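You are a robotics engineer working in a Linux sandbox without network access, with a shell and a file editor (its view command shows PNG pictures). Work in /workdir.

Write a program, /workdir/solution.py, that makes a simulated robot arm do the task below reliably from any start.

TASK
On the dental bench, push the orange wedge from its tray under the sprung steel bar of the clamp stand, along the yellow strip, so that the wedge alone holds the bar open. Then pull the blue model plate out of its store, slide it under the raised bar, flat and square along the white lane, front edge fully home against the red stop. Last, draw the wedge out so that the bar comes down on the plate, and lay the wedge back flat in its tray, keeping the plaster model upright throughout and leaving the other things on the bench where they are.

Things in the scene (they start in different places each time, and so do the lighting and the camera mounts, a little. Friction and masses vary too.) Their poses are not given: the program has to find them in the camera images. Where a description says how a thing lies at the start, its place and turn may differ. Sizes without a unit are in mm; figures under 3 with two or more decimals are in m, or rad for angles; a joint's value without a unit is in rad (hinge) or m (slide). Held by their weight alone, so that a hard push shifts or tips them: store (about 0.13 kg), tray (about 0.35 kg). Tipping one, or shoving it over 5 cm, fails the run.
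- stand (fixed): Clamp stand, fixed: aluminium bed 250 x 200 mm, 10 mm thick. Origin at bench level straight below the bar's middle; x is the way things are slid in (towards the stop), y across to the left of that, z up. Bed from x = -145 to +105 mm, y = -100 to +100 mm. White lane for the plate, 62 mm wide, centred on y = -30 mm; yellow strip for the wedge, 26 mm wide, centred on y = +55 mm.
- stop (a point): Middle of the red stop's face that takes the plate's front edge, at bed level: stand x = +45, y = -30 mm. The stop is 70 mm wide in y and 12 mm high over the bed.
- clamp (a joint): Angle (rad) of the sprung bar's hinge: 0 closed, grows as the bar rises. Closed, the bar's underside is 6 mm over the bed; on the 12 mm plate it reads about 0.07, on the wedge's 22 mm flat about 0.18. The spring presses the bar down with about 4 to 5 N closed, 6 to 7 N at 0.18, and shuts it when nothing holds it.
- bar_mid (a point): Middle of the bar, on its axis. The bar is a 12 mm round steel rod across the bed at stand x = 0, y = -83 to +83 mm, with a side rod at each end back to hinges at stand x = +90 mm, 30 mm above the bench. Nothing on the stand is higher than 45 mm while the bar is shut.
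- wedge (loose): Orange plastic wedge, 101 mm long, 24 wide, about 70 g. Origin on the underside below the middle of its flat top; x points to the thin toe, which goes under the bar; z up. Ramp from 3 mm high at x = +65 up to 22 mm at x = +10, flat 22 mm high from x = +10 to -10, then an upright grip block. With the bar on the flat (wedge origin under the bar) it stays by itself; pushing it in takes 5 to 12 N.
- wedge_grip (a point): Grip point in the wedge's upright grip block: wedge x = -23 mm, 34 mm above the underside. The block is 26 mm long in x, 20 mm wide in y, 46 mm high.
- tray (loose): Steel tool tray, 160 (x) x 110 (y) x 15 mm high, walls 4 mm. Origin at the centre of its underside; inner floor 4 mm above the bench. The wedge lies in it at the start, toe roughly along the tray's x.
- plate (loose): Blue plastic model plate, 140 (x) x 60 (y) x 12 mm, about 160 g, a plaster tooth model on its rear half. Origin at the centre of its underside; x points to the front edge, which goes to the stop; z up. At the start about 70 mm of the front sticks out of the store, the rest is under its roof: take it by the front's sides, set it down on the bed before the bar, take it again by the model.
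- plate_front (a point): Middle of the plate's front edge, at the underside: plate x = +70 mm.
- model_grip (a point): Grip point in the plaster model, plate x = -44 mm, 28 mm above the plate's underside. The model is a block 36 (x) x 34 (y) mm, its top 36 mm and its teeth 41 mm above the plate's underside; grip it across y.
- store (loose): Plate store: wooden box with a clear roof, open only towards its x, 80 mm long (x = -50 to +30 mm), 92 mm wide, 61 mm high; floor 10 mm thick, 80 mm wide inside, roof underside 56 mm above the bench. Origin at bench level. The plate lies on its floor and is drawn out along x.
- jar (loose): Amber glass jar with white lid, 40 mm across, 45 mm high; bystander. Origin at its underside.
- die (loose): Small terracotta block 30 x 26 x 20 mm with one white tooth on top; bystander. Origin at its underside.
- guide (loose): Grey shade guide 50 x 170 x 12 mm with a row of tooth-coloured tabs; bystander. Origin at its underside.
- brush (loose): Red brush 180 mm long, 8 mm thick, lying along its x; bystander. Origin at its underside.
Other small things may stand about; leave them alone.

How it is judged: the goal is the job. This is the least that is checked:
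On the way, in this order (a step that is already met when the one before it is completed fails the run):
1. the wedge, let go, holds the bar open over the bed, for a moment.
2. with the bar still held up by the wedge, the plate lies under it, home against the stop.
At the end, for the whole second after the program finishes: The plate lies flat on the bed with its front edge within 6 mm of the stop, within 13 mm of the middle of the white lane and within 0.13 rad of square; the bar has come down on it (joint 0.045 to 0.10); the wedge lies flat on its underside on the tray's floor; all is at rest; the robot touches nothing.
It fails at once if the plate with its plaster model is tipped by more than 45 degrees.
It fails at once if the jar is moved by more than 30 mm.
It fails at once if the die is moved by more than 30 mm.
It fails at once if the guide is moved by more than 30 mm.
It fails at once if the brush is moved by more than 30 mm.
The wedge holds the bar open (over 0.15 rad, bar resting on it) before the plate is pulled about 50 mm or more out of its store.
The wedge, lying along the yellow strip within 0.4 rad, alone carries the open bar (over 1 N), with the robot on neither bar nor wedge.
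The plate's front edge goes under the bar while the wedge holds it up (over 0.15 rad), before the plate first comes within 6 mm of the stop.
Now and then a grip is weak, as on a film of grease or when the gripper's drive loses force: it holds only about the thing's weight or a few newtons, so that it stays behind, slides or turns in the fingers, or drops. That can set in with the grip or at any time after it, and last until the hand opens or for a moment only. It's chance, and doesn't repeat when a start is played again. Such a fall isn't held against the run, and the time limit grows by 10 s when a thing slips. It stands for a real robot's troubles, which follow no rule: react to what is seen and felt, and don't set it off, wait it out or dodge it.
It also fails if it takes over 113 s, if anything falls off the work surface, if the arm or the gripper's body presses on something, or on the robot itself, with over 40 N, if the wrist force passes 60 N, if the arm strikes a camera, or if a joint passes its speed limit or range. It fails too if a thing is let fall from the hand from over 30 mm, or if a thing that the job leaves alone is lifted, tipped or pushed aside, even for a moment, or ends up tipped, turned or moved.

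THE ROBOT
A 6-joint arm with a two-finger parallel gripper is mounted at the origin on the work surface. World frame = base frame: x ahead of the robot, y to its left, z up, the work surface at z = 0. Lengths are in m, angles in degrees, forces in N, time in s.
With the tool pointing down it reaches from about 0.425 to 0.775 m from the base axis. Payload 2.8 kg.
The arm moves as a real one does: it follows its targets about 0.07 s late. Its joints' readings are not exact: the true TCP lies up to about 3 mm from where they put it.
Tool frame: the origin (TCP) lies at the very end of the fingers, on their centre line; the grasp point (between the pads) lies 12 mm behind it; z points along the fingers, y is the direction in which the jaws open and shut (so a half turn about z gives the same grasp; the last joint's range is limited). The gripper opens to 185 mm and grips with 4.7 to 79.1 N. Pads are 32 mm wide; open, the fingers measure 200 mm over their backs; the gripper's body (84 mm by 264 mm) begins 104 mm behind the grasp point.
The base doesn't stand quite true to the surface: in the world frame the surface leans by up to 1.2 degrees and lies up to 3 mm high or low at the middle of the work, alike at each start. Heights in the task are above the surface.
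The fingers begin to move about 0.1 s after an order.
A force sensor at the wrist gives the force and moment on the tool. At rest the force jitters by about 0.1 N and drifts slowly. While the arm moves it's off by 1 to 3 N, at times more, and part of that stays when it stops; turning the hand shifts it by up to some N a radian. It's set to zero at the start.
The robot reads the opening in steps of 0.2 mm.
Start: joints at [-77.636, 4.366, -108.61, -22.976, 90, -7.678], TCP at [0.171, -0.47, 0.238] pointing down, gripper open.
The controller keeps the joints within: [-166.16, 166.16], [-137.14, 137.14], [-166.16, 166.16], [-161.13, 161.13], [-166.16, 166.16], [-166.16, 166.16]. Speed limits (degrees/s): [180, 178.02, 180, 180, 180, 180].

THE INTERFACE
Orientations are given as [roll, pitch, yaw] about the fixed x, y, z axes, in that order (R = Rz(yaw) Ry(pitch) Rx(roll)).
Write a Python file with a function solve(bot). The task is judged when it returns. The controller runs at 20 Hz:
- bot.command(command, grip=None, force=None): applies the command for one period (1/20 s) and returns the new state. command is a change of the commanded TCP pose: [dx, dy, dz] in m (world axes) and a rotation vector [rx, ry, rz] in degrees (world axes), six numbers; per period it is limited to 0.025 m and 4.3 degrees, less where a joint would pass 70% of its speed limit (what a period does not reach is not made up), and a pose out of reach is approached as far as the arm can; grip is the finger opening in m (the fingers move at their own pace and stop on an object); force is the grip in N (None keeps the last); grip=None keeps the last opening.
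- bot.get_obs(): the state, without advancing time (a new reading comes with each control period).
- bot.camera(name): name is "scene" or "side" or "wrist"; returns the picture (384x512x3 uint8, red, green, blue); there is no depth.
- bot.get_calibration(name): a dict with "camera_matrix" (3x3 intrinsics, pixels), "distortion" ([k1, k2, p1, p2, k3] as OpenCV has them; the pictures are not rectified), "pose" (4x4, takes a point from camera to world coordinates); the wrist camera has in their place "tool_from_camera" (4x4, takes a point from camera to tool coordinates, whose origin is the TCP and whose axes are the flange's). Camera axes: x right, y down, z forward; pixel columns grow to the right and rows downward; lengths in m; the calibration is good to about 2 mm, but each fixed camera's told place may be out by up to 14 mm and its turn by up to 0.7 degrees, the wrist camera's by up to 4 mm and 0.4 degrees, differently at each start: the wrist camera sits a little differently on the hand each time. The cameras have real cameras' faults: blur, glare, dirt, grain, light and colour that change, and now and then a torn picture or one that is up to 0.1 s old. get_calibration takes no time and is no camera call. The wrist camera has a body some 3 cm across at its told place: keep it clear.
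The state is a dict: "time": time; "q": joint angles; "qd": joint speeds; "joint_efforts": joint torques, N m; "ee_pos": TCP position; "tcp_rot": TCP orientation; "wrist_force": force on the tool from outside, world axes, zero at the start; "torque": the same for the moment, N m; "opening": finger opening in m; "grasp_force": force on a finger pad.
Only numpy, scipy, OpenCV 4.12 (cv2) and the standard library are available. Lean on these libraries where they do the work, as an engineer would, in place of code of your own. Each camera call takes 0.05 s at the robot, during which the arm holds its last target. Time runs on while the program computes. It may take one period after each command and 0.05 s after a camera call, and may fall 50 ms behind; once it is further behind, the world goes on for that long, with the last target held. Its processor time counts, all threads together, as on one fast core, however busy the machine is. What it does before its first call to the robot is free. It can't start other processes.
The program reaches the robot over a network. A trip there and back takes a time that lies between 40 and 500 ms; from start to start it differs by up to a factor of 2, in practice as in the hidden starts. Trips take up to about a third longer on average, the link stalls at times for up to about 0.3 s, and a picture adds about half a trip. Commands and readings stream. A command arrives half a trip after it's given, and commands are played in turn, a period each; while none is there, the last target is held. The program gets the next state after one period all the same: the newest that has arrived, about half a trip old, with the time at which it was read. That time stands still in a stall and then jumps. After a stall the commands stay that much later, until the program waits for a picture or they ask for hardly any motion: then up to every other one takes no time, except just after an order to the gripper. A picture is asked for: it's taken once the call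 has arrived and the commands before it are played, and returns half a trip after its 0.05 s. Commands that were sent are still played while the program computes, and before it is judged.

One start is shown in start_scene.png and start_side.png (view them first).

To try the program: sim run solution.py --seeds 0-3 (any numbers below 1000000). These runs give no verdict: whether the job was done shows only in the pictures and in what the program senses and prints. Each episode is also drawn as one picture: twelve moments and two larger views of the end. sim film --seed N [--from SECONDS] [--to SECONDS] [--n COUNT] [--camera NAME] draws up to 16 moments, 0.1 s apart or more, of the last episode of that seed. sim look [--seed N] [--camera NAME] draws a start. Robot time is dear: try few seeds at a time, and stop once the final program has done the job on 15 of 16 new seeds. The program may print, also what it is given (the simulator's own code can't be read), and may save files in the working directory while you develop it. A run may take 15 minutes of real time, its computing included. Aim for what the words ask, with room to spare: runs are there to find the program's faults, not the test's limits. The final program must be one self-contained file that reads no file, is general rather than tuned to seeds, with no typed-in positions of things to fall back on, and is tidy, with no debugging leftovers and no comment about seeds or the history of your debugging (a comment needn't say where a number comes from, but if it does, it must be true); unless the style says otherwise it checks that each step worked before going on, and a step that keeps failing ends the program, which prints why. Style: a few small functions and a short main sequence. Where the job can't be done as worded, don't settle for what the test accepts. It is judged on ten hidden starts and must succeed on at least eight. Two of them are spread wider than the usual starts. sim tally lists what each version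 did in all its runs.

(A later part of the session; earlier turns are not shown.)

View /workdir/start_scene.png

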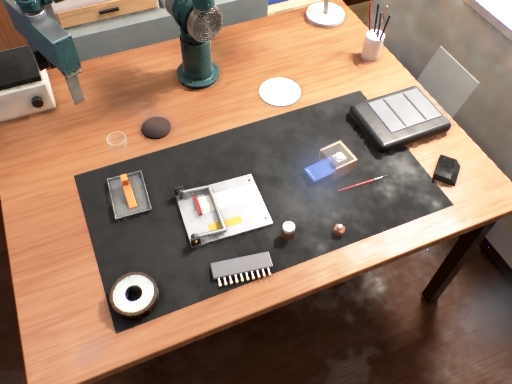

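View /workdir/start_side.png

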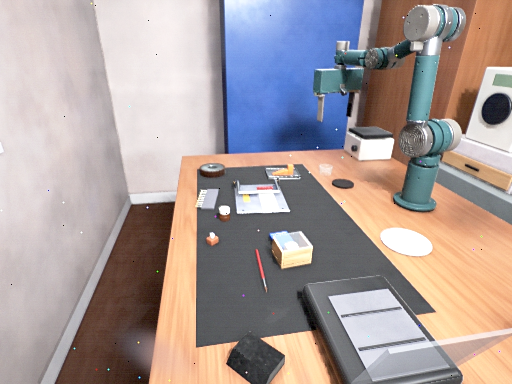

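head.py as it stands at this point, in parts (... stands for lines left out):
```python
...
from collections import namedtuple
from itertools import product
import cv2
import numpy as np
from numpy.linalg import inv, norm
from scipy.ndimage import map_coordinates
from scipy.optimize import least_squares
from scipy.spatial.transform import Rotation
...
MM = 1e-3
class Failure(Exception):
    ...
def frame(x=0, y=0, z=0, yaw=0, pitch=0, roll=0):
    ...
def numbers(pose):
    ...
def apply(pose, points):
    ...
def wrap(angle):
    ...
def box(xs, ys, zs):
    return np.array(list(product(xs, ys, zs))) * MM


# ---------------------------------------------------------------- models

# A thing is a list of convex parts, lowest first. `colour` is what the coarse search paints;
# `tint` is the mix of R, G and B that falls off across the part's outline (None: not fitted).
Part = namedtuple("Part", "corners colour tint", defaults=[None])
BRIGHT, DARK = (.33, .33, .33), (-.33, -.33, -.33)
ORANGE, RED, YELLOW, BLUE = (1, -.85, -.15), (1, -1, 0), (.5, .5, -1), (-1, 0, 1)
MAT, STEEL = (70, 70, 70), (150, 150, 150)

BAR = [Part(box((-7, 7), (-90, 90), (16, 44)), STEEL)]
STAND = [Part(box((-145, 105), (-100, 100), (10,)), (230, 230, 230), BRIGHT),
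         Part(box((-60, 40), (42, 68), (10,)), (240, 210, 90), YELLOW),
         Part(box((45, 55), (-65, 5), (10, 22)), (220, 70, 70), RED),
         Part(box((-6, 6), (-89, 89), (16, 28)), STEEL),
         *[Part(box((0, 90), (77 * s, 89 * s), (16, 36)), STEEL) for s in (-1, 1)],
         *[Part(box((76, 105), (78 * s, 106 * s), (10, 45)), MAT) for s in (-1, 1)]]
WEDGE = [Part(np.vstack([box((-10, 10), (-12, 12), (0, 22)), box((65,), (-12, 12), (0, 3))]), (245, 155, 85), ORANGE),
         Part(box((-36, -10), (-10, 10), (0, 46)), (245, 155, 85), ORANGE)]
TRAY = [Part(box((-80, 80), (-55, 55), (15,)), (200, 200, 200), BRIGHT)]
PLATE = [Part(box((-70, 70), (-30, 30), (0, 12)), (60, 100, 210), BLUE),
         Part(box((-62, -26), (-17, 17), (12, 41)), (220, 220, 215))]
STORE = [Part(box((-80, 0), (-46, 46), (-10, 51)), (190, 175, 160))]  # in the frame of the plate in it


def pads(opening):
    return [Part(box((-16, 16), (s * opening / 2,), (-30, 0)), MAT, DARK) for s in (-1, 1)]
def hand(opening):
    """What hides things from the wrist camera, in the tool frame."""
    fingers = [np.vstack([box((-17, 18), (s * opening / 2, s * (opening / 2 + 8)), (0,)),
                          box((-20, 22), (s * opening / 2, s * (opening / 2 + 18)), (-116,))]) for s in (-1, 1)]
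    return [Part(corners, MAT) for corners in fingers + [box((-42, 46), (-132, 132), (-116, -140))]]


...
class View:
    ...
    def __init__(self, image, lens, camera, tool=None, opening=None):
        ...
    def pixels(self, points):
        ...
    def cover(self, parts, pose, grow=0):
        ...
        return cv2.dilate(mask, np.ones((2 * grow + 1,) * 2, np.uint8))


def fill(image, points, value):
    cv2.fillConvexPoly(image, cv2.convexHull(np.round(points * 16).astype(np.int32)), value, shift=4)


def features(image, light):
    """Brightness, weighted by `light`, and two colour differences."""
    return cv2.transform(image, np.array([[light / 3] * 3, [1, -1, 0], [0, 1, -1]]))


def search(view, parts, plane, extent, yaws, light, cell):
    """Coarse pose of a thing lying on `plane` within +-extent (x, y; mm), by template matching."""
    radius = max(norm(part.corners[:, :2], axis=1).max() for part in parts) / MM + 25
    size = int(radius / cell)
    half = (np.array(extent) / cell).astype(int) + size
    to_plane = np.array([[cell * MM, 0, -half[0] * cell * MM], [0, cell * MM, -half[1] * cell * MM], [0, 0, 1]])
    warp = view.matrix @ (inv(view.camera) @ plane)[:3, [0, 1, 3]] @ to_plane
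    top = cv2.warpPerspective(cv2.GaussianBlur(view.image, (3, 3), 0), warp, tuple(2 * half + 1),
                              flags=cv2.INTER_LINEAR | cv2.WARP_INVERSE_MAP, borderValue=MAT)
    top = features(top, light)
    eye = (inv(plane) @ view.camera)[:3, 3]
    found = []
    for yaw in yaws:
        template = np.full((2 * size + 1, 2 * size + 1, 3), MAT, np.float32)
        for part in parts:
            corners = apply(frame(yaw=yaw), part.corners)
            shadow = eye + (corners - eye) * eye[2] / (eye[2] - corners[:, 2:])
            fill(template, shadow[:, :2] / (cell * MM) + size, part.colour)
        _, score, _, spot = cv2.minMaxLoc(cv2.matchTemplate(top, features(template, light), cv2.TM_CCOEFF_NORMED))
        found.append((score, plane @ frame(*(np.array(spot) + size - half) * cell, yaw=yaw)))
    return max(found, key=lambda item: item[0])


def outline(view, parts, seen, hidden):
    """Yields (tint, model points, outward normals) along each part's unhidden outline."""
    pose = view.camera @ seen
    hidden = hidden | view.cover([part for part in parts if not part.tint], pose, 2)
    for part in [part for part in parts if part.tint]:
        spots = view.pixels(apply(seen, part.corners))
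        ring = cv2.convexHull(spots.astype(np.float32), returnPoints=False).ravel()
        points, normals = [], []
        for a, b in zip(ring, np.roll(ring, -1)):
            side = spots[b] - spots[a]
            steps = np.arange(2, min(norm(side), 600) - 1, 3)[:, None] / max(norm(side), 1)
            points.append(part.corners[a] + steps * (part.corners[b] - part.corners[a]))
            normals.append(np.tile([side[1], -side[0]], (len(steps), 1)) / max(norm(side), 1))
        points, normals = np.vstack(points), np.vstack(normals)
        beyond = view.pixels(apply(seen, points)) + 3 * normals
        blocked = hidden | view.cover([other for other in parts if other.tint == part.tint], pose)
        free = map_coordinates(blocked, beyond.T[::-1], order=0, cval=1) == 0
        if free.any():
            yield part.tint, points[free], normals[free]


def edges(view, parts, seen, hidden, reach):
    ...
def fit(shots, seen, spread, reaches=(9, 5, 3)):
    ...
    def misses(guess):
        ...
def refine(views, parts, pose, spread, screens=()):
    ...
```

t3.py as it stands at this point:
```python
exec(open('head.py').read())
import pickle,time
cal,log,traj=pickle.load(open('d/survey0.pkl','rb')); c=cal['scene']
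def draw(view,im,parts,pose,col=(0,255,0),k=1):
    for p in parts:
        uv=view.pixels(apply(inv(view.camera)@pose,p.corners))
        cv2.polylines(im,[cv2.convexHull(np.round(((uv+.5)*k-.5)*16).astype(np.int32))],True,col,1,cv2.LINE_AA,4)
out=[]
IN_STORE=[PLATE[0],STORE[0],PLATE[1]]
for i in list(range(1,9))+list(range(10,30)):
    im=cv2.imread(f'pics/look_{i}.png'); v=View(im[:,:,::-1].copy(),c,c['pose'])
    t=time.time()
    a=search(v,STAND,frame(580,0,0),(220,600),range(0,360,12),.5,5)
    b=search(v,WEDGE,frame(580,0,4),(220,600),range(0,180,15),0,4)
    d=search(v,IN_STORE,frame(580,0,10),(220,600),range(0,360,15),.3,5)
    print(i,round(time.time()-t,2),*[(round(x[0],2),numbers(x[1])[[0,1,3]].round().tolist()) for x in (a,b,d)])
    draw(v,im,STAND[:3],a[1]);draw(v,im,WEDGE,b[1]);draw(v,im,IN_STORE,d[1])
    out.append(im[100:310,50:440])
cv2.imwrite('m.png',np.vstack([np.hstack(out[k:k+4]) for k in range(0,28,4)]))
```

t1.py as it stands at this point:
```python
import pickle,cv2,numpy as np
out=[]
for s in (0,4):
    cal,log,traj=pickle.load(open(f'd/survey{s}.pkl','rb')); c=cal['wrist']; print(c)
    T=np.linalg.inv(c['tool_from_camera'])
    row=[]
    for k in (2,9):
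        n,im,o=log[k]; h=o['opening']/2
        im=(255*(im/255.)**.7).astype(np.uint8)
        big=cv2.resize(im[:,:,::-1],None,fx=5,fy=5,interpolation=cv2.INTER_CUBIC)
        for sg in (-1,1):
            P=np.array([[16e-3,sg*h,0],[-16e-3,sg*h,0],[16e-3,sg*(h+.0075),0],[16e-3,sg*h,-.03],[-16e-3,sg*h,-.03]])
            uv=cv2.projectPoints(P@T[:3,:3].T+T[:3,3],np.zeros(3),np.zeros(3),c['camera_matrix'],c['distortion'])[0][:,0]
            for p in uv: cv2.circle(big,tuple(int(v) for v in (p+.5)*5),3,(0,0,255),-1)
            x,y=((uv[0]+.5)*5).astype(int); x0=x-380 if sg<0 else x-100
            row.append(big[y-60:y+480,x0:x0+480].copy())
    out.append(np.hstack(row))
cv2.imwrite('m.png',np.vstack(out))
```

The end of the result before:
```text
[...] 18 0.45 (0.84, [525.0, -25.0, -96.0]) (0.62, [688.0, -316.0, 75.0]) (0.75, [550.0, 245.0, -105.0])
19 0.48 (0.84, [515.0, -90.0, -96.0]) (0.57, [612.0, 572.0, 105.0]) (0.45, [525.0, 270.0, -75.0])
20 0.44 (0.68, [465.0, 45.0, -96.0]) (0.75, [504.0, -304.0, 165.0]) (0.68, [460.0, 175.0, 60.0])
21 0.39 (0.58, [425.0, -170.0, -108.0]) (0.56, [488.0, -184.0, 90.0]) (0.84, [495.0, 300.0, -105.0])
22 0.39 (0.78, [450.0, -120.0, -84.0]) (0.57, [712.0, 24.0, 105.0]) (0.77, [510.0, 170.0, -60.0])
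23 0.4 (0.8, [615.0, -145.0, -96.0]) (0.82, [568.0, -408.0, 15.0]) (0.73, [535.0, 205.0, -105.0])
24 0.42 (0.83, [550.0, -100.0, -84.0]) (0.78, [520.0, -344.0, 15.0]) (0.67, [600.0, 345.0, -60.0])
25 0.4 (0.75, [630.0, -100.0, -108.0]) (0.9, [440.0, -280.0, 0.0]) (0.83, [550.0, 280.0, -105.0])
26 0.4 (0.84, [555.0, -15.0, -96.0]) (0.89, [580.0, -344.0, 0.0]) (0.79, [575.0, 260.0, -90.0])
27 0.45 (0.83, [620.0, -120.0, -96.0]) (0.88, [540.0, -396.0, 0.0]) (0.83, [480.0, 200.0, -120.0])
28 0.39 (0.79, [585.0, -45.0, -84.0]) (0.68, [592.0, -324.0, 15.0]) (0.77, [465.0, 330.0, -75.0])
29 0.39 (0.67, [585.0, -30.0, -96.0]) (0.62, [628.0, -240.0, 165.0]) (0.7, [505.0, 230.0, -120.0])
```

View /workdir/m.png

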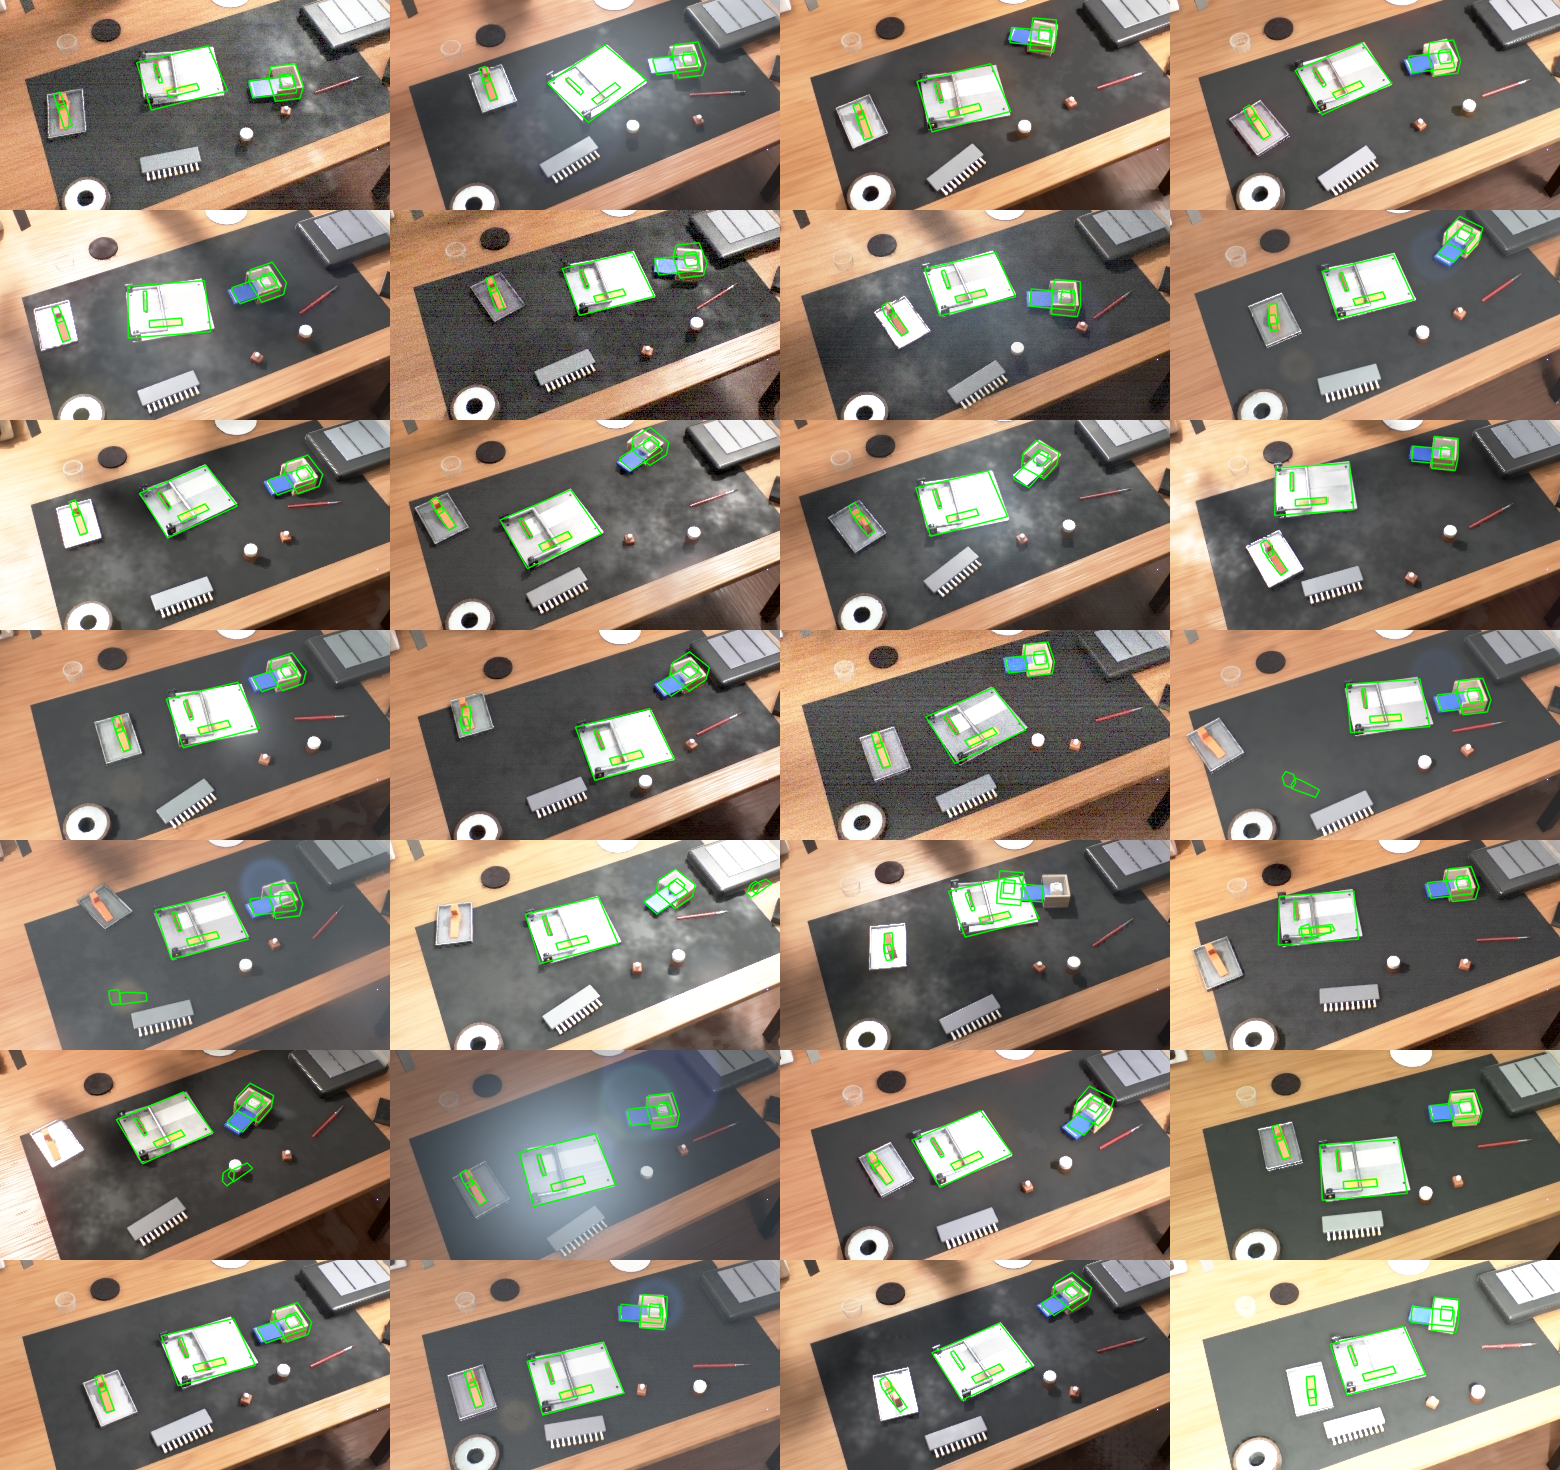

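```bash
cd /workdir; python3 - <<'E'
s=open('head.py').read()
a=s.index("def search("); b=s.index("def outline(")
s=s[:a]+'''def correlate(image, template, mask):
    """Normalised correlation under a mask, damped where the image has little contrast."""
    def mean(values, kernel):
        return cv2.filter2D(values, -1, (kernel * mask / mask.sum()).astype(np.float32))

    template = template - template[mask > 0].mean(0)
    common = sum(mean(image[..., c], template[..., c]) for c in range(3))
    variance = mean((image ** 2).sum(2), 1) - (mean(image, 1) ** 2).sum(2)
    return common / np.sqrt((np.maximum(variance, 0) + 100) * (template[mask > 0] ** 2).sum(1).mean())


def search(view, parts, plane, extent, yaws, light, cell):
    """Coarse pose of a thing on `plane` within +-extent (x, y) of its origin, on a grid of `cell` mm."""
    rim = int(16 / cell)
    size = int(max(norm(part.corners, axis=1).max() for part in parts) / MM / cell) + rim + 1
    half = (np.array(extent) / cell).astype(int) + size
    grid = np.array([[1, 0, -half[0]], [0, 1, -half[1]], [0, 0, 1 / (cell * MM)]])
    warp = view.matrix @ (inv(view.camera) @ plane)[:3, [0, 1, 3]] @ grid
    top = features(cv2.warpPerspective(cv2.GaussianBlur(view.image, (3, 3), 0), warp, tuple(2 * half + 1),
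                                       flags=cv2.INTER_LINEAR | cv2.WARP_INVERSE_MAP, borderValue=MAT), light)
    eye = (inv(plane) @ view.camera)[:3, 3]
    found = []
    for yaw in yaws:
        template = np.full((2 * size + 1, 2 * size + 1, 4), (*MAT, 0), np.float32)
        for part in parts:
            corners = apply(frame(yaw=yaw), part.corners)
            shadow = eye + (corners - eye) * eye[2] / (eye[2] - corners[:, 2:])
            fill(template, shadow[:, :2] / (cell * MM) + size, (*part.colour, 1))
        mask = cv2.dilate(template[..., 3], cv2.getStructuringElement(cv2.MORPH_ELLIPSE, (2 * rim + 1,) * 2))
        scores = correlate(top, features(template[..., :3], light), mask)
        _, score, _, spot = cv2.minMaxLoc(scores[size:-size, size:-size])
        found.append((score, plane @ frame(*(np.array(spot) + size - half) * cell, yaw=yaw)))
    return max(found, key=lambda item: item[0])


'''+s[b:]
s=s.replace('''

def fill(''','''
    def erase(self, parts, pose):
        self.image[self.cover(parts, pose, 3) > 0] = MAT


def fill(''')
open('head.py','w').write(s)
s=open('t3.py').read()
s=s.replace("frame(580,0,0),(220,600),range(0,360,12),.5,5)","frame(520,0,0),(280,560),range(0,360,12),.5,8); v.erase(STAND,a[1])").replace("frame(580,0,4),(220,600)","frame(520,0,4),(280,560)").replace("frame(580,0,10),(220,600)","frame(520,0,10),(280,560)")
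open('t3.py','w').write(s)
E
python3 t3.py
cat > t4.py <<'E'
exec(open('head.py').read())
import pickle,time
np.set_printoptions(precision=2,suppress=True,linewidth=200)
def draw(view,im,parts,pose,col=(0,255,0),k=1):
    for p in parts:
        uv=view.pixels(apply(inv(view.camera)@pose,p.corners))
        cv2.polylines(im,[cv2.convexHull(np.round(((uv+.5)*k-.5)*16).astype(np.int32))],True,col,1,cv2.LINE_AA,4)
for s in (0,4):
    cal,log,traj=pickle.load(open(f'd/survey{s}.pkl','rb')); c=cal['wrist']; mount=c['tool_from_camera']
    def mk(k):
        n,im,o=log[k]; T=frame(*o['ee_pos']/MM,*o['tcp_rot'][::-1]); return View(im,c,T@mount,T,o['opening'])
    for k in (2,3,5,6,7,8,9,10,11):
        v=mk(k)
        p,m=fit([(v,pads(v.opening/MM),np.zeros((384,512),np.uint8))],lambda p,v:inv(mount)@frame(*p),[4,4,4],(12,6,3))
        print('fingers',k,p,round(m,2))
    V=[mk(k) for k in (5,6,7,8,9)]
    for v in V: v.opening/=MM
    t=time.time(); sc,st=search(V[0],STAND,frame(*V[0].tool[:2,3]/MM),(80,80),range(-130,-70,4),.5,3); print(sc,numbers(st),time.time()-t)
    for v in V:
        t=time.time(); p,m=refine([v],STAND,st,[5,5,5,3,1,1]); print(numbers(p),m,time.time()-t)
    for sub in ([0,1,2,3,4],[0,2,4],[1,2],[1,3]):
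        t=time.time()
        p,m=fit([(V[i],STAND,V[i].cover(hand(V[i].opening),V[i].tool,4)) for i in sub],lambda p,v:inv(v.tool@frame(*p[6:8],0,*p[8:])@mount)@st@frame(*p[:6]),[5,5,5,3,1,1,3,3,.3,.3,.3],(12,6,3))
        print(sub,numbers(st@frame(*p[:6])),p[6:],m,time.time()-t)
E
python3 t4.py
```

View /workdir/m.png

```text
1 1.32 (0.75, [456.0, -72.0, -108.0]) (0.76, [476.0, -440.0, 165.0]) (0.63, [275.0, 500.0, 0.0])
2 1.32 (0.58, [528.0, 0.0, -72.0]) (0.81, [396.0, -308.0, 0.0]) (0.57, [295.0, -505.0, 0.0])
3 1.05 (0.74, [552.0, -96.0, -96.0]) (0.77, [512.0, -392.0, 0.0]) (0.81, [410.0, 235.0, -120.0])
4 1.22 (0.74, [464.0, -96.0, -84.0]) (0.68, [524.0, -384.0, 15.0]) (0.79, [525.0, 215.0, -105.0])
5 1.08 (0.64, [528.0, -144.0, -108.0]) (0.62, [464.0, -448.0, 0.0]) (0.76, [580.0, 165.0, -90.0])
6 1.25 (0.75, [504.0, 48.0, -96.0]) (0.76, [400.0, -288.0, 0.0]) (0.71, [540.0, 305.0, -120.0])
7 1.14 (0.67, [464.0, -40.0, -96.0]) (0.69, [508.0, -292.0, 15.0]) (0.76, [640.0, 195.0, -120.0])
8 1.1 (0.78, [488.0, -24.0, -96.0]) (0.8, [500.0, -320.0, 165.0]) (0.73, [440.0, 370.0, -60.0])
10 1.1 (0.74, [488.0, -56.0, -84.0]) (0.6, [424.0, -380.0, 0.0]) (0.75, [560.0, 315.0, -90.0])
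11 1.09 (0.74, [560.0, -176.0, -84.0]) (0.73, [372.0, -456.0, 15.0]) (0.7, [395.0, 255.0, -75.0])
12 1.07 (0.68, [496.0, -80.0, -96.0]) (0.68, [432.0, -376.0, 15.0]) (0.6, [245.0, 60.0, 0.0])
13 1.01 (0.64, [384.0, -168.0, -108.0]) (0.7, [592.0, -352.0, 15.0]) (0.84, [420.0, 275.0, -120.0])
14 0.99 (0.73, [536.0, 8.0, -96.0]) (0.8, [500.0, -264.0, 0.0]) (0.76, [495.0, 290.0, -105.0])
15 0.97 (0.76, [672.0, 24.0, -96.0]) (0.75, [364.0, -376.0, 0.0]) (0.73, [510.0, 335.0, -75.0])
16 0.97 (0.72, [560.0, -56.0, -84.0]) (0.74, [532.0, -340.0, 0.0]) (0.83, [390.0, 230.0, -105.0])
17 1.02 (0.75, [504.0, 40.0, -108.0]) (0.73, [428.0, -512.0, 30.0]) (0.8, [595.0, 285.0, -105.0])
18 0.98 (0.73, [528.0, -24.0, -96.0]) (0.75, [328.0, -284.0, 15.0]) (0.73, [550.0, 245.0, -105.0])
19 0.97 (0.7, [520.0, -88.0, -96.0]) (0.61, [344.0, -404.0, 165.0]) (0.62, [300.0, -90.0, 0.0])
20 1.0 (0.63, [456.0, 48.0, -108.0]) (0.64, [500.0, -300.0, 165.0]) (0.7, [495.0, 270.0, -105.0])
21 0.97 (0.69, [424.0, -168.0, -108.0]) (0.72, [460.0, -500.0, 15.0]) (0.81, [495.0, 300.0, -105.0])
22 0.92 (0.74, [448.0, -120.0, -84.0]) (0.57, [376.0, -460.0, 15.0]) (0.75, [500.0, 185.0, -60.0])
23 0.93 (0.6, [616.0, -152.0, -96.0]) (0.7, [568.0, -408.0, 15.0]) (0.71, [535.0, 205.0, -105.0])
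24 0.94 (0.72, [552.0, -104.0, -84.0]) (0.69, [520.0, -344.0, 15.0]) (0.7, [610.0, 355.0, -75.0])
25 0.93 (0.76, [632.0, -96.0, -108.0]) (0.82, [440.0, -280.0, 0.0]) (0.8, [550.0, 280.0, -105.0])
26 0.94 (0.73, [560.0, -16.0, -96.0]) (0.81, [580.0, -344.0, 0.0]) (0.76, [575.0, 265.0, -90.0])
27 1.24 (0.78, [616.0, -120.0, -96.0]) (0.81, [540.0, -396.0, 0.0]) (0.81, [480.0, 200.0, -120.0])
28 0.98 (0.64, [584.0, -40.0, -84.0]) (0.54, [592.0, -324.0, 15.0]) (0.75, [460.0, 340.0, -75.0])
29 0.99 (0.65, [592.0, -32.0, -96.0]) (0.53, [628.0, -240.0, 165.0]) (0.66, [505.0, 230.0, -120.0])
fingers 2 [-3.17  1.57 -3.3 ] 0.59
fingers 3 [-3.23  1.83 -3.39] 0.54
fingers 5 [-1.53  0.58 -5.23] 0.47
fingers 6 [-1.17  5.65 -2.02] 0.3
fingers 7 [-3.5   1.94 -5.9 ] 0.55
fingers 8 [-2.48  2.48 -4.6 ] 0.48
fingers 9 [-2.79  1.57 -4.22] 0.45
fingers 10 [-2.92  1.8  -2.76] 0.47
fingers 11 [-2.51  1.48 -4.  ] 0.59
0.7796856164932251 [ 485.95  -77.21    0.   -102.      0.      0.  ] 0.2670900821685791
[ 484.2   -78.81    5.44 -104.01   -0.03   -0.56] 1.0 0.013788223266601562
[ 484.28  -79.23    4.97 -104.11   -0.09   -0.59] 1.0 0.013915061950683594
[ 478.94  -84.8     3.58 -104.06    0.3    -0.8 ] 0.9919678714859438 0.017661333084106445
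[ 484.9   -89.13    3.74 -104.     -0.32   -1.38] 1.0 0.016577720642089844
[ 482.9   -78.9     3.25 -104.11    0.14   -0.58] 1.0 0.016646862030029297
[0, 1, 2, 3, 4] [ 484.33  -83.89    3.92 -103.57   -0.26   -0.57] [ 5.1  -1.52 -0.48  0.01 -0.46] 0.9973309608540926 0.11803340911865234
[0, 2, 4] [ 484.34  -84.03    3.66 -103.79   -0.07   -0.78] [ 5.34 -1.79 -0.26 -0.   -0.51] 0.9943661971830986 0.06845569610595703
[1, 2] [ 484.31  -84.63    4.44 -104.08   -0.36   -0.83] [ 5.2  -0.48 -0.03  0.07 -0.26] 0.9978586723768736 0.05480003356933594
[1, 3] [ 484.57  -84.18    4.59 -104.04   -0.55   -0.97] [ 4.69 -0.76 -0.03  0.08 -0.28] 1.0 0.05169367790222168
fingers 2 [0.17 0.5  0.43] 0.29
fingers 3 [-0.73  0.75  0.95] 0.6
fingers 5 [-0.35  1.61 -4.68] 0.43
fingers 6 [-0.47  1.53 -4.74] 0.42
fingers 7 [-0.44  1.65 -4.35] 0.46
fingers 8 [ 0.02  2.8  -6.14] 0.52
fingers 9 [-0.46  0.53  0.41] 0.52
fingers 10 [ 0.96  0.48 -1.91] 0.47
fingers 11 [ 1.5   1.45 -1.88] 0.38
0.8379883170127869 [ 537.69 -130.74    0.   -102.      0.      0.  ] 0.26833367347717285
[ 538.22 -131.2    -0.72 -102.12    0.09   -0.73] 1.0 0.01342630386352539
[ 538.03 -130.96   -0.87 -102.15    0.46   -0.79] 0.9952153110047847 0.01222372055053711
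[ 535.77 -133.79   -2.53 -102.04    0.13   -0.65] 0.9437751004016064 0.01690840721130371
[ 538.6  -136.05   -1.02 -102.06   -0.93   -0.7 ] 1.0 0.018214702606201172
[ 537.44 -130.92   -1.88 -102.17    1.01   -1.09] 0.9882352941176471 0.01612257957458496
[0, 1, 2, 3, 4] [ 538.43 -133.51   -2.04 -101.71    0.14   -1.14] [ 2.76 -0.76 -0.33 -0.04 -0.19] 0.9765765765765766 0.08356714248657227
[0, 2, 4] [ 538.43 -133.62   -2.34 -101.82    0.37   -1.22] [ 2.91 -0.89 -0.21 -0.08 -0.23] 0.9620991253644315 0.0560908317565918
[1, 2] [ 538.27 -133.5    -1.69 -102.08   -0.09   -0.69] [ 2.12 -0.15 -0.    0.17  0.01] 0.9669603524229075 0.038294076919555664
[1, 3] [ 538.28 -133.53   -1.07 -102.09   -0.34   -0.74] [ 1.66 -0.32 -0.    0.39 -0.03] 1.0 0.03386092185974121
```

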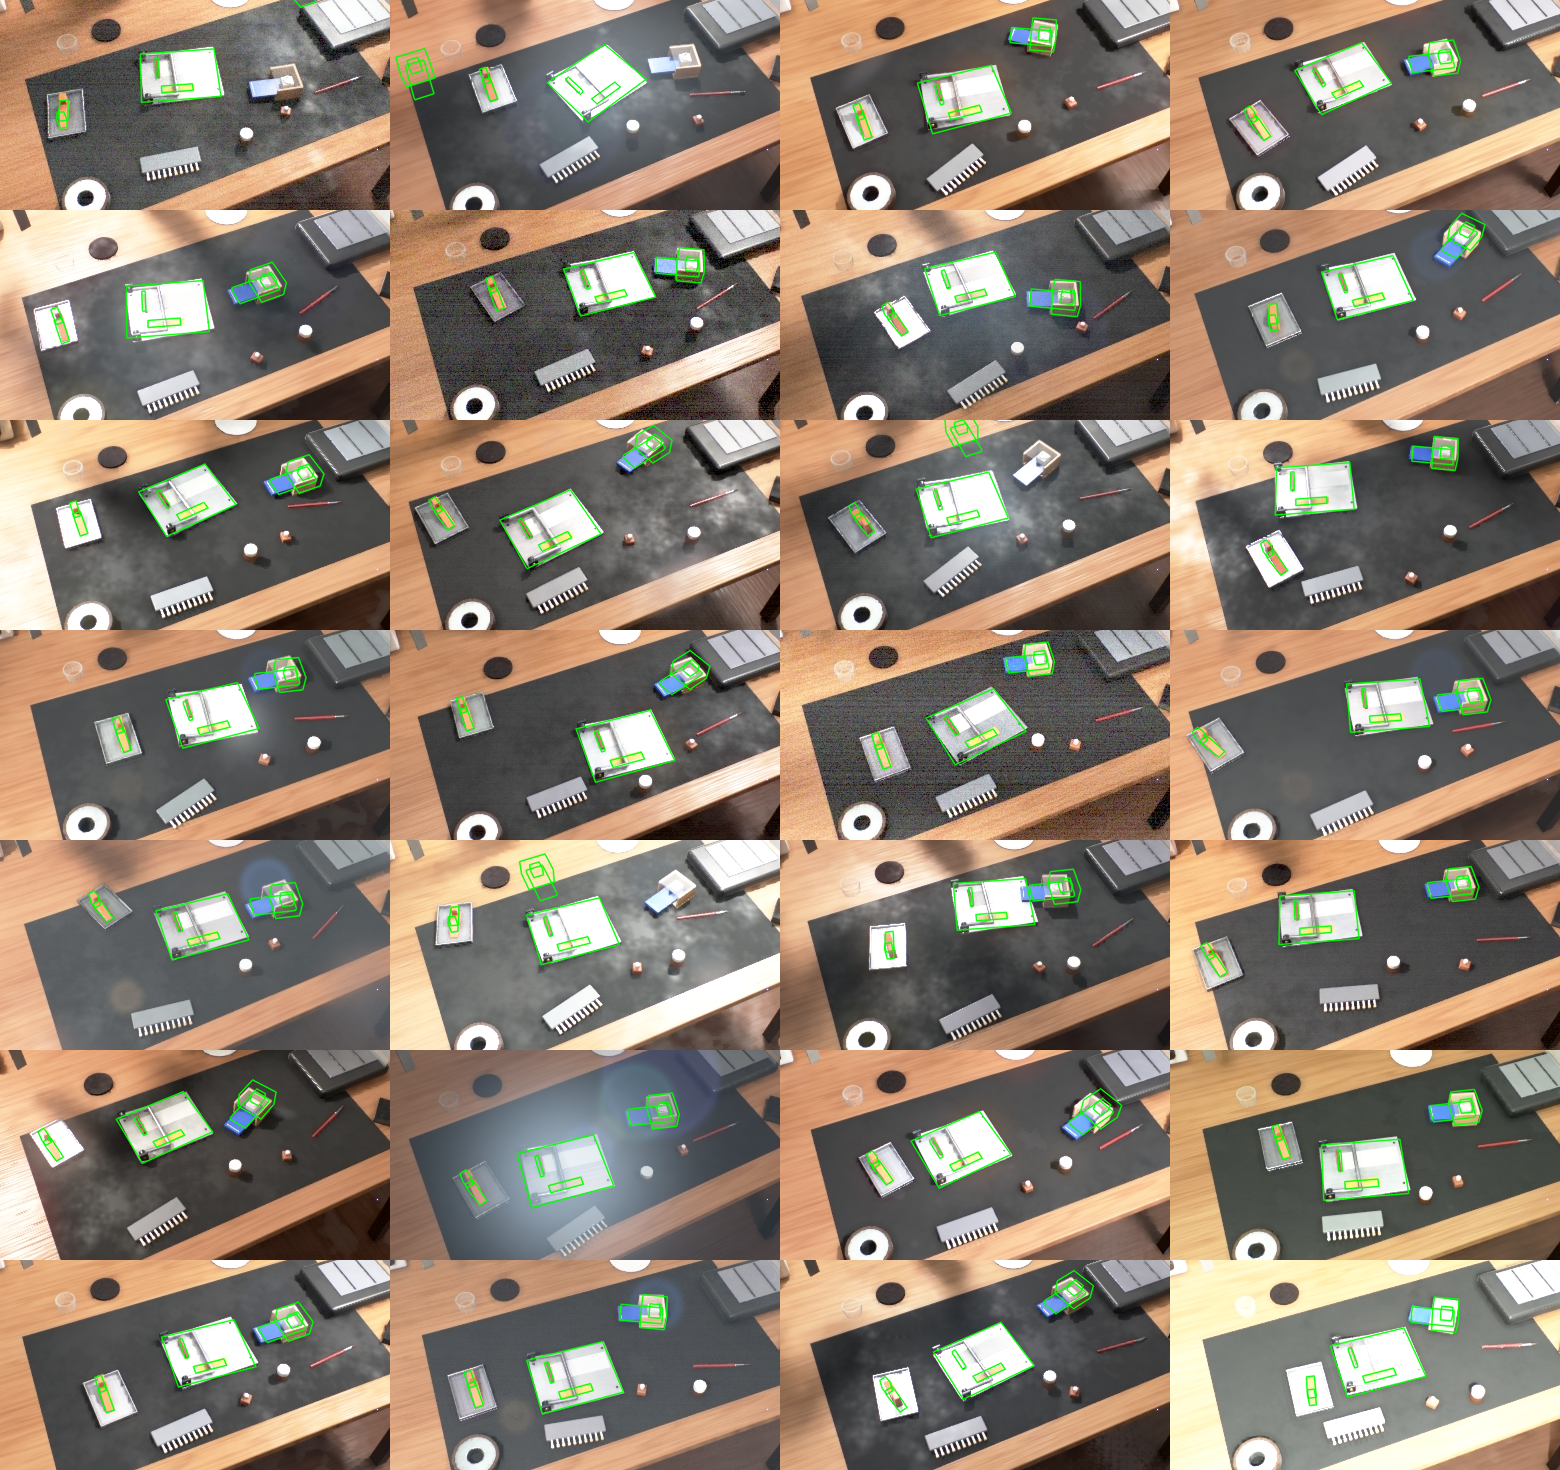

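```bash
cd /workdir; python3 - <<'E'
s=open('head.py').read()
a=s.index("def features("); b=s.index("def correlate(")
s=s[:a]+'''def features(image, light):
    """Brightness (weighted by `light`), redness, warmth and blueness."""
    return np.maximum(cv2.transform(image, np.array([[light / 3] * 3, [1, -1, 0], [.7, 0, -.7], [-1.5, 0, 1.5]])), 0)


'''+s[b:]
s=s.replace("for c in range(3))","for c in range(image.shape[2]))")
s=s.replace("box((-42, 46), (-132, 132), (-116, -140))","box((-42, 44), (-132, 132), (-116, -155))")
s=s.replace('''TRAY = [Part(box((-80, 80), (-55, 55), (15,)), (200, 200, 200), BRIGHT)]\n''','''TRAY = [Part(box((-80, 80), (-55, 55), (15,)), (200, 200, 200), BRIGHT)]\n''')
open('head.py','w').write(s)
E
sed -i 's/frame(520,0,10),(280,560)/frame(540,0,10),(240,520)/' t3.py; python3 t3.py | cut -d'(' -f1,4
cat > tail.py <<'E'


# ---------------------------------------------------------------- robot

TICK = .05
DOWN = frame(roll=180)
FAST, STEADY, GENTLE = 1.3, .7, .35  # peak accelerations, m/s^2
LIGHT = 5                            # N: a grip that lets the thing slide before contact forces grow


class Upset(Exception):
    """The held thing slipped or met something; it has to be found and taken again."""


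class Robot:
    """Moves the tool and takes pictures; all poses are in the frame `origin`."""

    def __init__(self, bot):
        self.bot, self.origin = bot, np.eye(4)
        self.lens = bot.get_calibration("wrist")
        self.mount = self.lens["tool_from_camera"]
        self.width = None  # of the thing in the fingers
        self.wait(.2)
        self.target = self.tool()  # in the world frame

    def state(self, name):
        return self.bot.get_obs()[name]

    def tool(self):
        return inv(self.origin) @ frame(*self.state("ee_pos") / MM, *self.state("tcp_rot")[::-1])

    def goal(self):
        return inv(self.origin) @ self.target

    def wait(self, seconds, **gripper):
        for _ in range(round(seconds / TICK)):
            self.bot.command(np.zeros(6), **gripper)

    def wrist_turn(self, pose):
        """The last joint's angle at a tool pose, up to its sign."""
        x, y, _, yaw = numbers(self.origin @ pose)[:4]
        return wrap(yaw - np.degrees(np.arctan2(y, x)))

    def step(self, target, **gripper):
        turn = Rotation.from_matrix(target[:3, :3] @ self.target[:3, :3].T).as_rotvec(degrees=True)
        self.bot.command(np.r_[target[:3, 3] - self.target[:3, 3], turn], **gripper)
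        self.target = target

    def move(self, pose, accel=FAST, opening=None, limit=20):
        """Straight minimum-jerk move. Stops if the held thing is lost or the force changes by `limit` N."""
        start = numbers(self.target @ DOWN)
        change = numbers(self.origin @ pose @ DOWN) - start
        twist = self.wrist_turn(pose) - self.wrist_turn(self.goal())
        change[3] = twist + wrap(change[3] - twist)
        way, turn = norm(change[:3]) * MM, norm(change[3:])
        seconds = max(np.sqrt(5.8 * way / accel), way / .23, turn / 43, np.sqrt(turn / 40 / accel), .15)
        force = self.state("wrist_force")
        for t in np.linspace(0, 1, int(seconds / TICK) + 2)[1:]:
            self.step(frame(*start + change * t ** 3 * (10 - 15 * t + 6 * t * t)) @ DOWN,
                      grip=opening and opening * MM)
            if self.width and abs(self.state("opening") / MM - self.width) > 3:
                raise Upset("it slipped from the fingers")
            if norm(self.state("wrist_force") - force) > limit:
                raise Upset("the hand met resistance")

    def feel(self, direction, distance, speed, force):
        """Creeps (mm, mm/s) until something pushes back with `force` N; tells whether it did."""
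        self.wait(.3)
        start, rest = self.goal(), self.state("wrist_force")
        for gone in np.arange(0, distance, speed * TICK):
            self.step(self.origin @ frame(*gone * np.array(direction)) @ start)
            if (rest - self.state("wrist_force")) @ self.origin[:3, :3] @ direction > force:
                return True
        self.wait(.3)
        return (rest - self.state("wrist_force")) @ self.origin[:3, :3] @ direction > force

    def fingers(self, opening, force=None):
        """Orders an opening (mm), waits for the fingers to stop and returns where they did."""
        self.wait(.35, grip=opening * MM, force=force)
        readings = []
        for _ in range(30):
            readings.append((self.state("time"), self.state("opening") / MM))
            recent = [gap for time, gap in readings if time > readings[-1][0] - .12]
            there = abs(recent[-1] - opening) < 2 or self.state("grasp_force") > 1
            if there and len(recent) < len(readings) and np.ptp(recent) < .5:
                break
            self.wait(TICK)
        return readings[-1][1]

    def look(self, name="wrist"):
        if name != "wrist":
            lens = self.bot.get_calibration(name)
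            return View(self.bot.camera(name), lens, inv(self.origin) @ lens["pose"])
        self.wait(.3)
        image, tool = self.bot.camera(name), self.tool()
        return View(image, self.lens, tool @ self.mount, tool, self.state("opening") / MM)

    def travel(self, pose, opening=None):
        """Moves the empty hand to `pose`, rising first so as to clear everything."""
        here = self.goal()
        if here[2, 3] < .065:
            self.move(frame(z=75 - here[2, 3] / MM) @ here)
        self.move(pose, opening=opening)

    def reachable(self, pose):
        """The tool pose, or its half turn if the last joint would near its limit."""
        return pose if abs(self.wrist_turn(pose)) < 140 else pose @ frame(yaw=180)


# ---------------------------------------------------------------- finding things

def survey(robot):
    """Rough world poses of stand, wedge and plate from the scene camera."""
    view = robot.look("scene")
    _, stand = search(view, STAND, frame(540), (240, 400), range(0, 360, 12), .5, 8)
    view.erase(STAND, stand)
    _, wedge = search(view, WEDGE, frame(520, 0, 4), (260, 560), range(-90, 90, 20), 0, 5)
    _, plate = search(view, PLATE[:1] + STORE + PLATE[1:], frame(540, 0, 10), (240, 520), range(0, 360, 20), .3, 6)
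    return stand, wedge, plate


def calibrate(robot, stand):
    """Measures the stand and the wrist camera's mount together, and makes the stand the robot's origin."""
    robot.travel(stand @ frame(-40, 0, 140) @ DOWN, 185)
    views = [robot.look()]
    yaw = int(numbers(stand)[3])
    _, stand = search(views[0], STAND, frame(*numbers(stand)[:2]), (50, 50), range(yaw - 15, yaw + 16, 3), .5, 4)
    stand, match = refine(views, STAND, stand, [5, 5, 4, 3, .7, .7])
    robot.move(stand @ frame(-65, 0, 60) @ DOWN, opening=130)
    views.append(robot.look())
    probe(robot, stand)
    robot.move(robot.reachable(stand @ frame(-10, -30, 130, 90) @ DOWN), opening=185)
    views.append(robot.look())
    shots = [(view, STAND, view.cover(hand(view.opening), view.tool, 8)) for view in views]
    change, match = fit(shots, lambda p, view: inv(view.tool @ frame(*p[6:]) @ robot.mount) @ stand @ frame(*p[:6]),
                        [5, 5, 5, 3, 1, 1, 3, 3, .01, .2, .2, .2], (12, 6, 3))
    stand = stand @ frame(*change[:6])
    robot.mount = frame(*change[6:]) @ robot.mount
    print('calib', numbers(stand), change[6:], match)
    dz = (inv(stand) @ TOUCH[0])[2, 3] / MM - 10
    print('dz', dz)
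    robot.mount = frame(z=-dz) @ robot.mount
    robot.origin = stand @ frame(z=dz)


TOUCH = []
def probe(robot, stand):
    robot.fingers(70); robot.look()
    robot.move(stand @ frame(-65, 0, 60) @ DOWN, opening=20); robot.fingers(20); robot.look()
    robot.move(stand @ frame(-65, 0, 17) @ DOWN, GENTLE)
    print('touch', robot.feel((0, 0, -1), 14, 2, 2.5)); robot.wait(.2)
    TOUCH.append(robot.tool()); print(numbers(robot.tool()), robot.state('wrist_force'))
    robot.move(stand @ frame(-65, 0, 70) @ DOWN, limit=100)


def floor(x, y):
    """Height of the bed or the bench at a place in the stand's frame."""
    return 10 if -145 < x < 105 and abs(y) < 100 else 0


def locate(robot, parts, guess, grip, turns=(0,), screens=()):
    """Looks from above the thing's grip; returns its pose."""
    screens = [(BAR, np.eye(4)), *screens]
    for height, extent, yaws in [(85, 40, np.add.outer(turns, range(-24, 25, 6)).ravel()), (85, 60, range(0, 360, 8)),
                                 (200, 170, range(0, 360, 10))]:
        x, y, z, yaw = numbers(guess)[:4]
        above = frame(x, y, height, yaw) @ frame(grip[0, 3] / MM) @ DOWN
        robot.travel(robot.reachable(above), 100)
        view = robot.look()
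        score, rough = search(view, parts, frame(x, y, z, yaw), (extent, extent), yaws, 0, 3)
        pose, match = refine([view], parts, rough, [5, 5, 1, 5, .5, .5], screens)
        print('locate', round(robot.state('time'), 1), round(score, 2), numbers(pose), round(match, 2))
        if match > .6:
            return pose
    raise Failure("cannot find it")


# ---------------------------------------------------------------- handling

Grip = namedtuple("Grip", "pose width force")  # the tool's pose on the thing, mm between the pads, N
WEDGE_GRIP = Grip(frame(-27, 0, 26) @ DOWN, 20, 30)
FRONT_GRIP = Grip(frame(36, 0, 3.5) @ DOWN, 60, 55)
MODEL_GRIP = Grip(frame(-44, 0, 18) @ DOWN, 34, 25)


def take(robot, pose, grip):
    """Grips the thing at `pose`; returns the tool's pose on it."""
    tool = robot.reachable(pose @ grip.pose)
    robot.travel(frame(z=50) @ tool, grip.width + 20)
    robot.move(tool, STEADY)
    width = robot.fingers(0, grip.force)
    print('take', round(robot.state('time'), 1), width, robot.state('grasp_force'), numbers(inv(tool) @ robot.tool()))
    if abs(width - grip.width) > 3:
        raise Upset(f"the fingers closed to {width:.0f} mm, not {grip.width} mm")
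    robot.width = width
    return inv(pose) @ tool


def release(robot):
    robot.width = None
    robot.fingers(max(robot.state("opening") / MM, 20) + 16)


def set_down(robot, tool):
    robot.move(frame(z=3) @ tool, GENTLE)
    robot.wait(.15, force=LIGHT)
    robot.move(frame(z=-1) @ tool, GENTLE / 4)
    release(robot)


def lifted(pose, height):
    """The pose moved up or down to `height` over the bench."""
    return frame(z=height - pose[2, 3] / MM) @ pose


def sits_well(robot, parts, held):
    """Whether the picture shows the thing still in the fingers as it was taken."""
    view = robot.look()
    expected = view.tool @ inv(held)
    pose, match = refine([view], parts, expected, [4, 1, 2, 1, 3, .5], [(BAR, np.eye(4))])
    print('inhand', round(robot.state('time'), 1), numbers(inv(expected) @ pose), round(match, 2), robot.state('grasp_force'))
    return match > .6 and norm(apply(pose, parts[0].corners) - apply(expected, parts[0].corners), axis=1).max() < 5 * MM


def solve(bot):
    robot = Robot(bot)
    stand, wedge, plate = survey(robot)
    print([numbers(p) for p in (stand, wedge, plate)])
    calibrate(robot, stand)
    wedge, plate = [frame(*numbers(inv(robot.origin) @ p)[:2], z, numbers(inv(robot.origin) @ p)[3]) for p, z in ((wedge, 4), (plate, 10))]
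    home = locate(robot, WEDGE, wedge, WEDGE_GRIP.pose, (0, 180))
    held = take(robot, home, WEDGE_GRIP)
    robot.move(lifted(home, 52) @ held, STEADY)
    robot.move(frame(-85, 55, 52) @ held, STEADY)
    sits_well(robot, WEDGE, held)
    robot.move(frame(-85, 55, 11.5) @ held, GENTLE)
    robot.move(frame(-3, 55, 11.5) @ held, GENTLE / 3, limit=30)
    print(robot.state('wrist_force'))
    release(robot)
    wedge = locate(robot, WEDGE, frame(-3, 55, 10), WEDGE_GRIP.pose)
    plate = locate(robot, PLATE[:1] + STORE + PLATE[1:], plate, FRONT_GRIP.pose)
    held = take(robot, plate, FRONT_GRIP)
    robot.move(plate @ frame(z=2.5) @ held, GENTLE)
    robot.move(plate @ frame(82, 0, 2.5) @ held, GENTLE / 2)
    sits_well(robot, PLATE, held)
    robot.move(lifted(plate @ frame(82), 50) @ held, STEADY)
    robot.move(frame(-87, -30, 50) @ held, STEADY)
    set_down(robot, frame(-87, -30, 10) @ held)
    plate = locate(robot, PLATE, frame(-87, -30, 10), MODEL_GRIP.pose)
    held = take(robot, plate, MODEL_GRIP)
    robot.move(frame(-87, -30, 12) @ held, GENTLE)
    robot.move(frame(-29, -30, 12) @ held, GENTLE / 2)
    robot.wait(.15, force=LIGHT)
    robot.move(frame(-29, -30, 10) @ held, GENTLE / 4)
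    print('home', robot.feel((1, 0, 0), 9, 6, 3), numbers(robot.tool() @ inv(held)), robot.state('wrist_force'))
    release(robot)
    plate = locate(robot, PLATE, frame(-25, -30, 10), MODEL_GRIP.pose)
    wedge = locate(robot, WEDGE, wedge, WEDGE_GRIP.pose)
    held = take(robot, wedge, WEDGE_GRIP)
    robot.move(frame(z=1.5) @ wedge @ held, GENTLE)
    robot.move(frame(-85, 55, 11.5) @ held, GENTLE / 3, limit=30)
    sits_well(robot, WEDGE, held)
    robot.move(frame(-85, 55, 55) @ held, STEADY)
    robot.move(lifted(home, 55) @ held, STEADY)
    set_down(robot, home @ held)
    locate(robot, WEDGE, home, WEDGE_GRIP.pose)
E
cat > devwrap.py <<'E'

# ---- development wrapper
import pickle, traceback, time as _time
np.set_printoptions(precision=2, suppress=True, linewidth=200)
_LOG = dict(views=[], fits=[], traj=[])
_solve, _refine, _View = solve, refine, View
class _Bot:
    def __init__(s, b): s.b = b
    def __getattr__(s, n): return getattr(s.b, n)
    def command(s, c, **k):
        o = s.b.command(c, **k); _LOG['traj'].append((o, k)); return o
class View(_View):
    def __init__(s, image, lens, *a):
        super().__init__(image, lens, *a); s.n = len(_LOG['views']); _LOG['views'].append((image, lens, *a))
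def refine(views, parts, pose, *a, **k):
    r = _refine(views, parts, pose, *a, **k)
    _LOG['fits'].append(([v.n for v in views], [tuple(p) for p in parts], pose, r, _LOG['traj'][-1][0]['time'])); return r
def solve(bot):
    try: _solve(_Bot(bot))
    except Exception: print(traceback.format_exc()[-900:])
    finally:
        name = f'd/run_{int(_time.time()*10)%10000000}.pkl'; pickle.dump(_LOG, open(name, 'wb')); print('LOG', name)
E
cat > show.py <<'E'
import sys,pickle
exec(open('head.py').read())
def draw(view,im,parts,pose,col=(0,255,0),k=1):
    for p in parts:
        uv=view.pixels(apply(inv(view.camera)@pose,p[0]))
        cv2.polylines(im,[cv2.convexHull(np.round(((uv+.5)*k-.5)*16).astype(np.int32))],True,col,1,cv2.LINE_AA,4)
if __name__=='__main__':
  out=[]
  for f in sys.argv[1:]:
    L=pickle.load(open(f,'rb')); last={}
    for ns,parts,p0,(p,m),t in L['fits']:
        if ns[-1] not in last or m>last[ns[-1]][2]: last[ns[-1]]=(parts,p,m,t)
    for n,(parts,p,m,t) in last.items():
        a=L['views'][n]; v=View(*a); im=cv2.undistort(a[0],v.matrix,a[1]['distortion'])[:,:,::-1].copy()
        draw(v,im,parts,p); im=im[20:330,70:450].copy(); cv2.putText(im,f'{n} t{t:.1f} m{m:.2f}',(4,16),0,.55,(255,0,255),2); out.append(im)
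  while len(out)%5: out.append(out[0]*0)
  cv2.imwrite('m.png',np.vstack([np.hstack(out[k:k+5]) for k in range(0,len(out),5)]))
E
cat head.py tail.py devwrap.py > dev.py; sim run dev.py --seeds 4
```

```text
1 1.79 (0.7, [610.0, 120.0, 75.0])
2 1.4 (0.64, [565.0, 290.0, -105.0])
3 1.35 (0.85, [425.0, 235.0, -135.0])
4 1.28 (0.84, [530.0, 215.0, -105.0])
5 1.29 (0.82, [535.0, 125.0, 0.0])
6 1.42 (0.82, [505.0, 235.0, 60.0])
7 1.36 (0.81, [630.0, 195.0, -105.0])
8 1.4 (0.78, [445.0, 365.0, -60.0])
10 1.36 (0.81, [515.0, 275.0, 0.0])
11 1.59 (0.76, [450.0, 235.0, -150.0])
12 1.34 (0.38, [610.0, -40.0, 0.0])
13 1.48 (0.87, [420.0, 275.0, -120.0])
14 1.41 (0.8, [500.0, 290.0, -105.0])
15 1.26 (0.81, [480.0, 295.0, 0.0])
16 1.27 (0.87, [390.0, 230.0, -105.0])
17 1.38 (0.83, [595.0, 285.0, -105.0])
18 1.21 (0.79, [555.0, 245.0, -105.0])
19 1.26 (0.6, [555.0, 170.0, 105.0])
20 1.39 (0.78, [515.0, 260.0, -135.0])
21 1.42 (0.83, [495.0, 295.0, -105.0])
22 1.45 (0.81, [490.0, 120.0, 30.0])
23 1.21 (0.78, [510.0, 135.0, 60.0])
24 1.28 (0.79, [580.0, 300.0, 15.0])
25 1.24 (0.85, [550.0, 280.0, -105.0])
26 1.26 (0.8, [585.0, 260.0, -105.0])
27 1.24 (0.85, [445.0, 130.0, 60.0])
28 1.2 (0.79, [430.0, 285.0, 15.0])
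29 1.18 (0.88, [505.0, 230.0, -120.0])
seed 4: ran (20.73 s, 0.67 s of it while the program computed)
  peaks (forces smoothed over 0.04 s; joint_speed as a share of its limit): {'wrist_N': 13.1, 'joint_speed': 0.48}
  printed:
    [array([ 508., -128.,    0., -108.,    0.,    0.]), array([ 460., -440.,    4.,   10.,    0.,    0.]), array([516., 132.,  10.,   0.,   0.,   0.])]
    touch True
    [ 552.71  -67.93   12.61 -102.12    0.68  179.51] [-6.29  2.48 10.19]
    calib [ 538.02 -133.6    -0.97 -102.27   -0.18   -0.88] [ 2.11 -0.02  0.    0.13  0.26  0.12] 0.9236842105263158
    dz 3.7874926622947935
    locate 17.2 0.87 [307.08  16.16   4.12 -80.82   0.06  -0.02] 0.91
    take 19.2 0.374 0.0 [ 0.43 -0.28  0.11 -0.06  0.05  0.03]
    Traceback (most recent call last):
      File "/workdir/dev.py", line 506, in solve
        try: _solve(_Bot(bot))
             ~~~~~~^^^^^^^^^^^
      File "/workdir/dev.py", line 453, in solve
        held = take(robot, home, WEDGE_GRIP)
      File "/workdir/dev.py", line 415, in take
        raise Upset(f"the fingers closed to {width:.0f} mm, not {grip.width} mm")
    program.Upset: the fingers closed to 0 mm, not 20 mm
    
    LOG d/run_2259375.pkl
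seed 4 drawn, picture: /workdir/pics/film_6_4.png
1 run
```

```bash
cd /workdir; python3 show.py d/run_2259375.pkl
```

View /workdir/m.png

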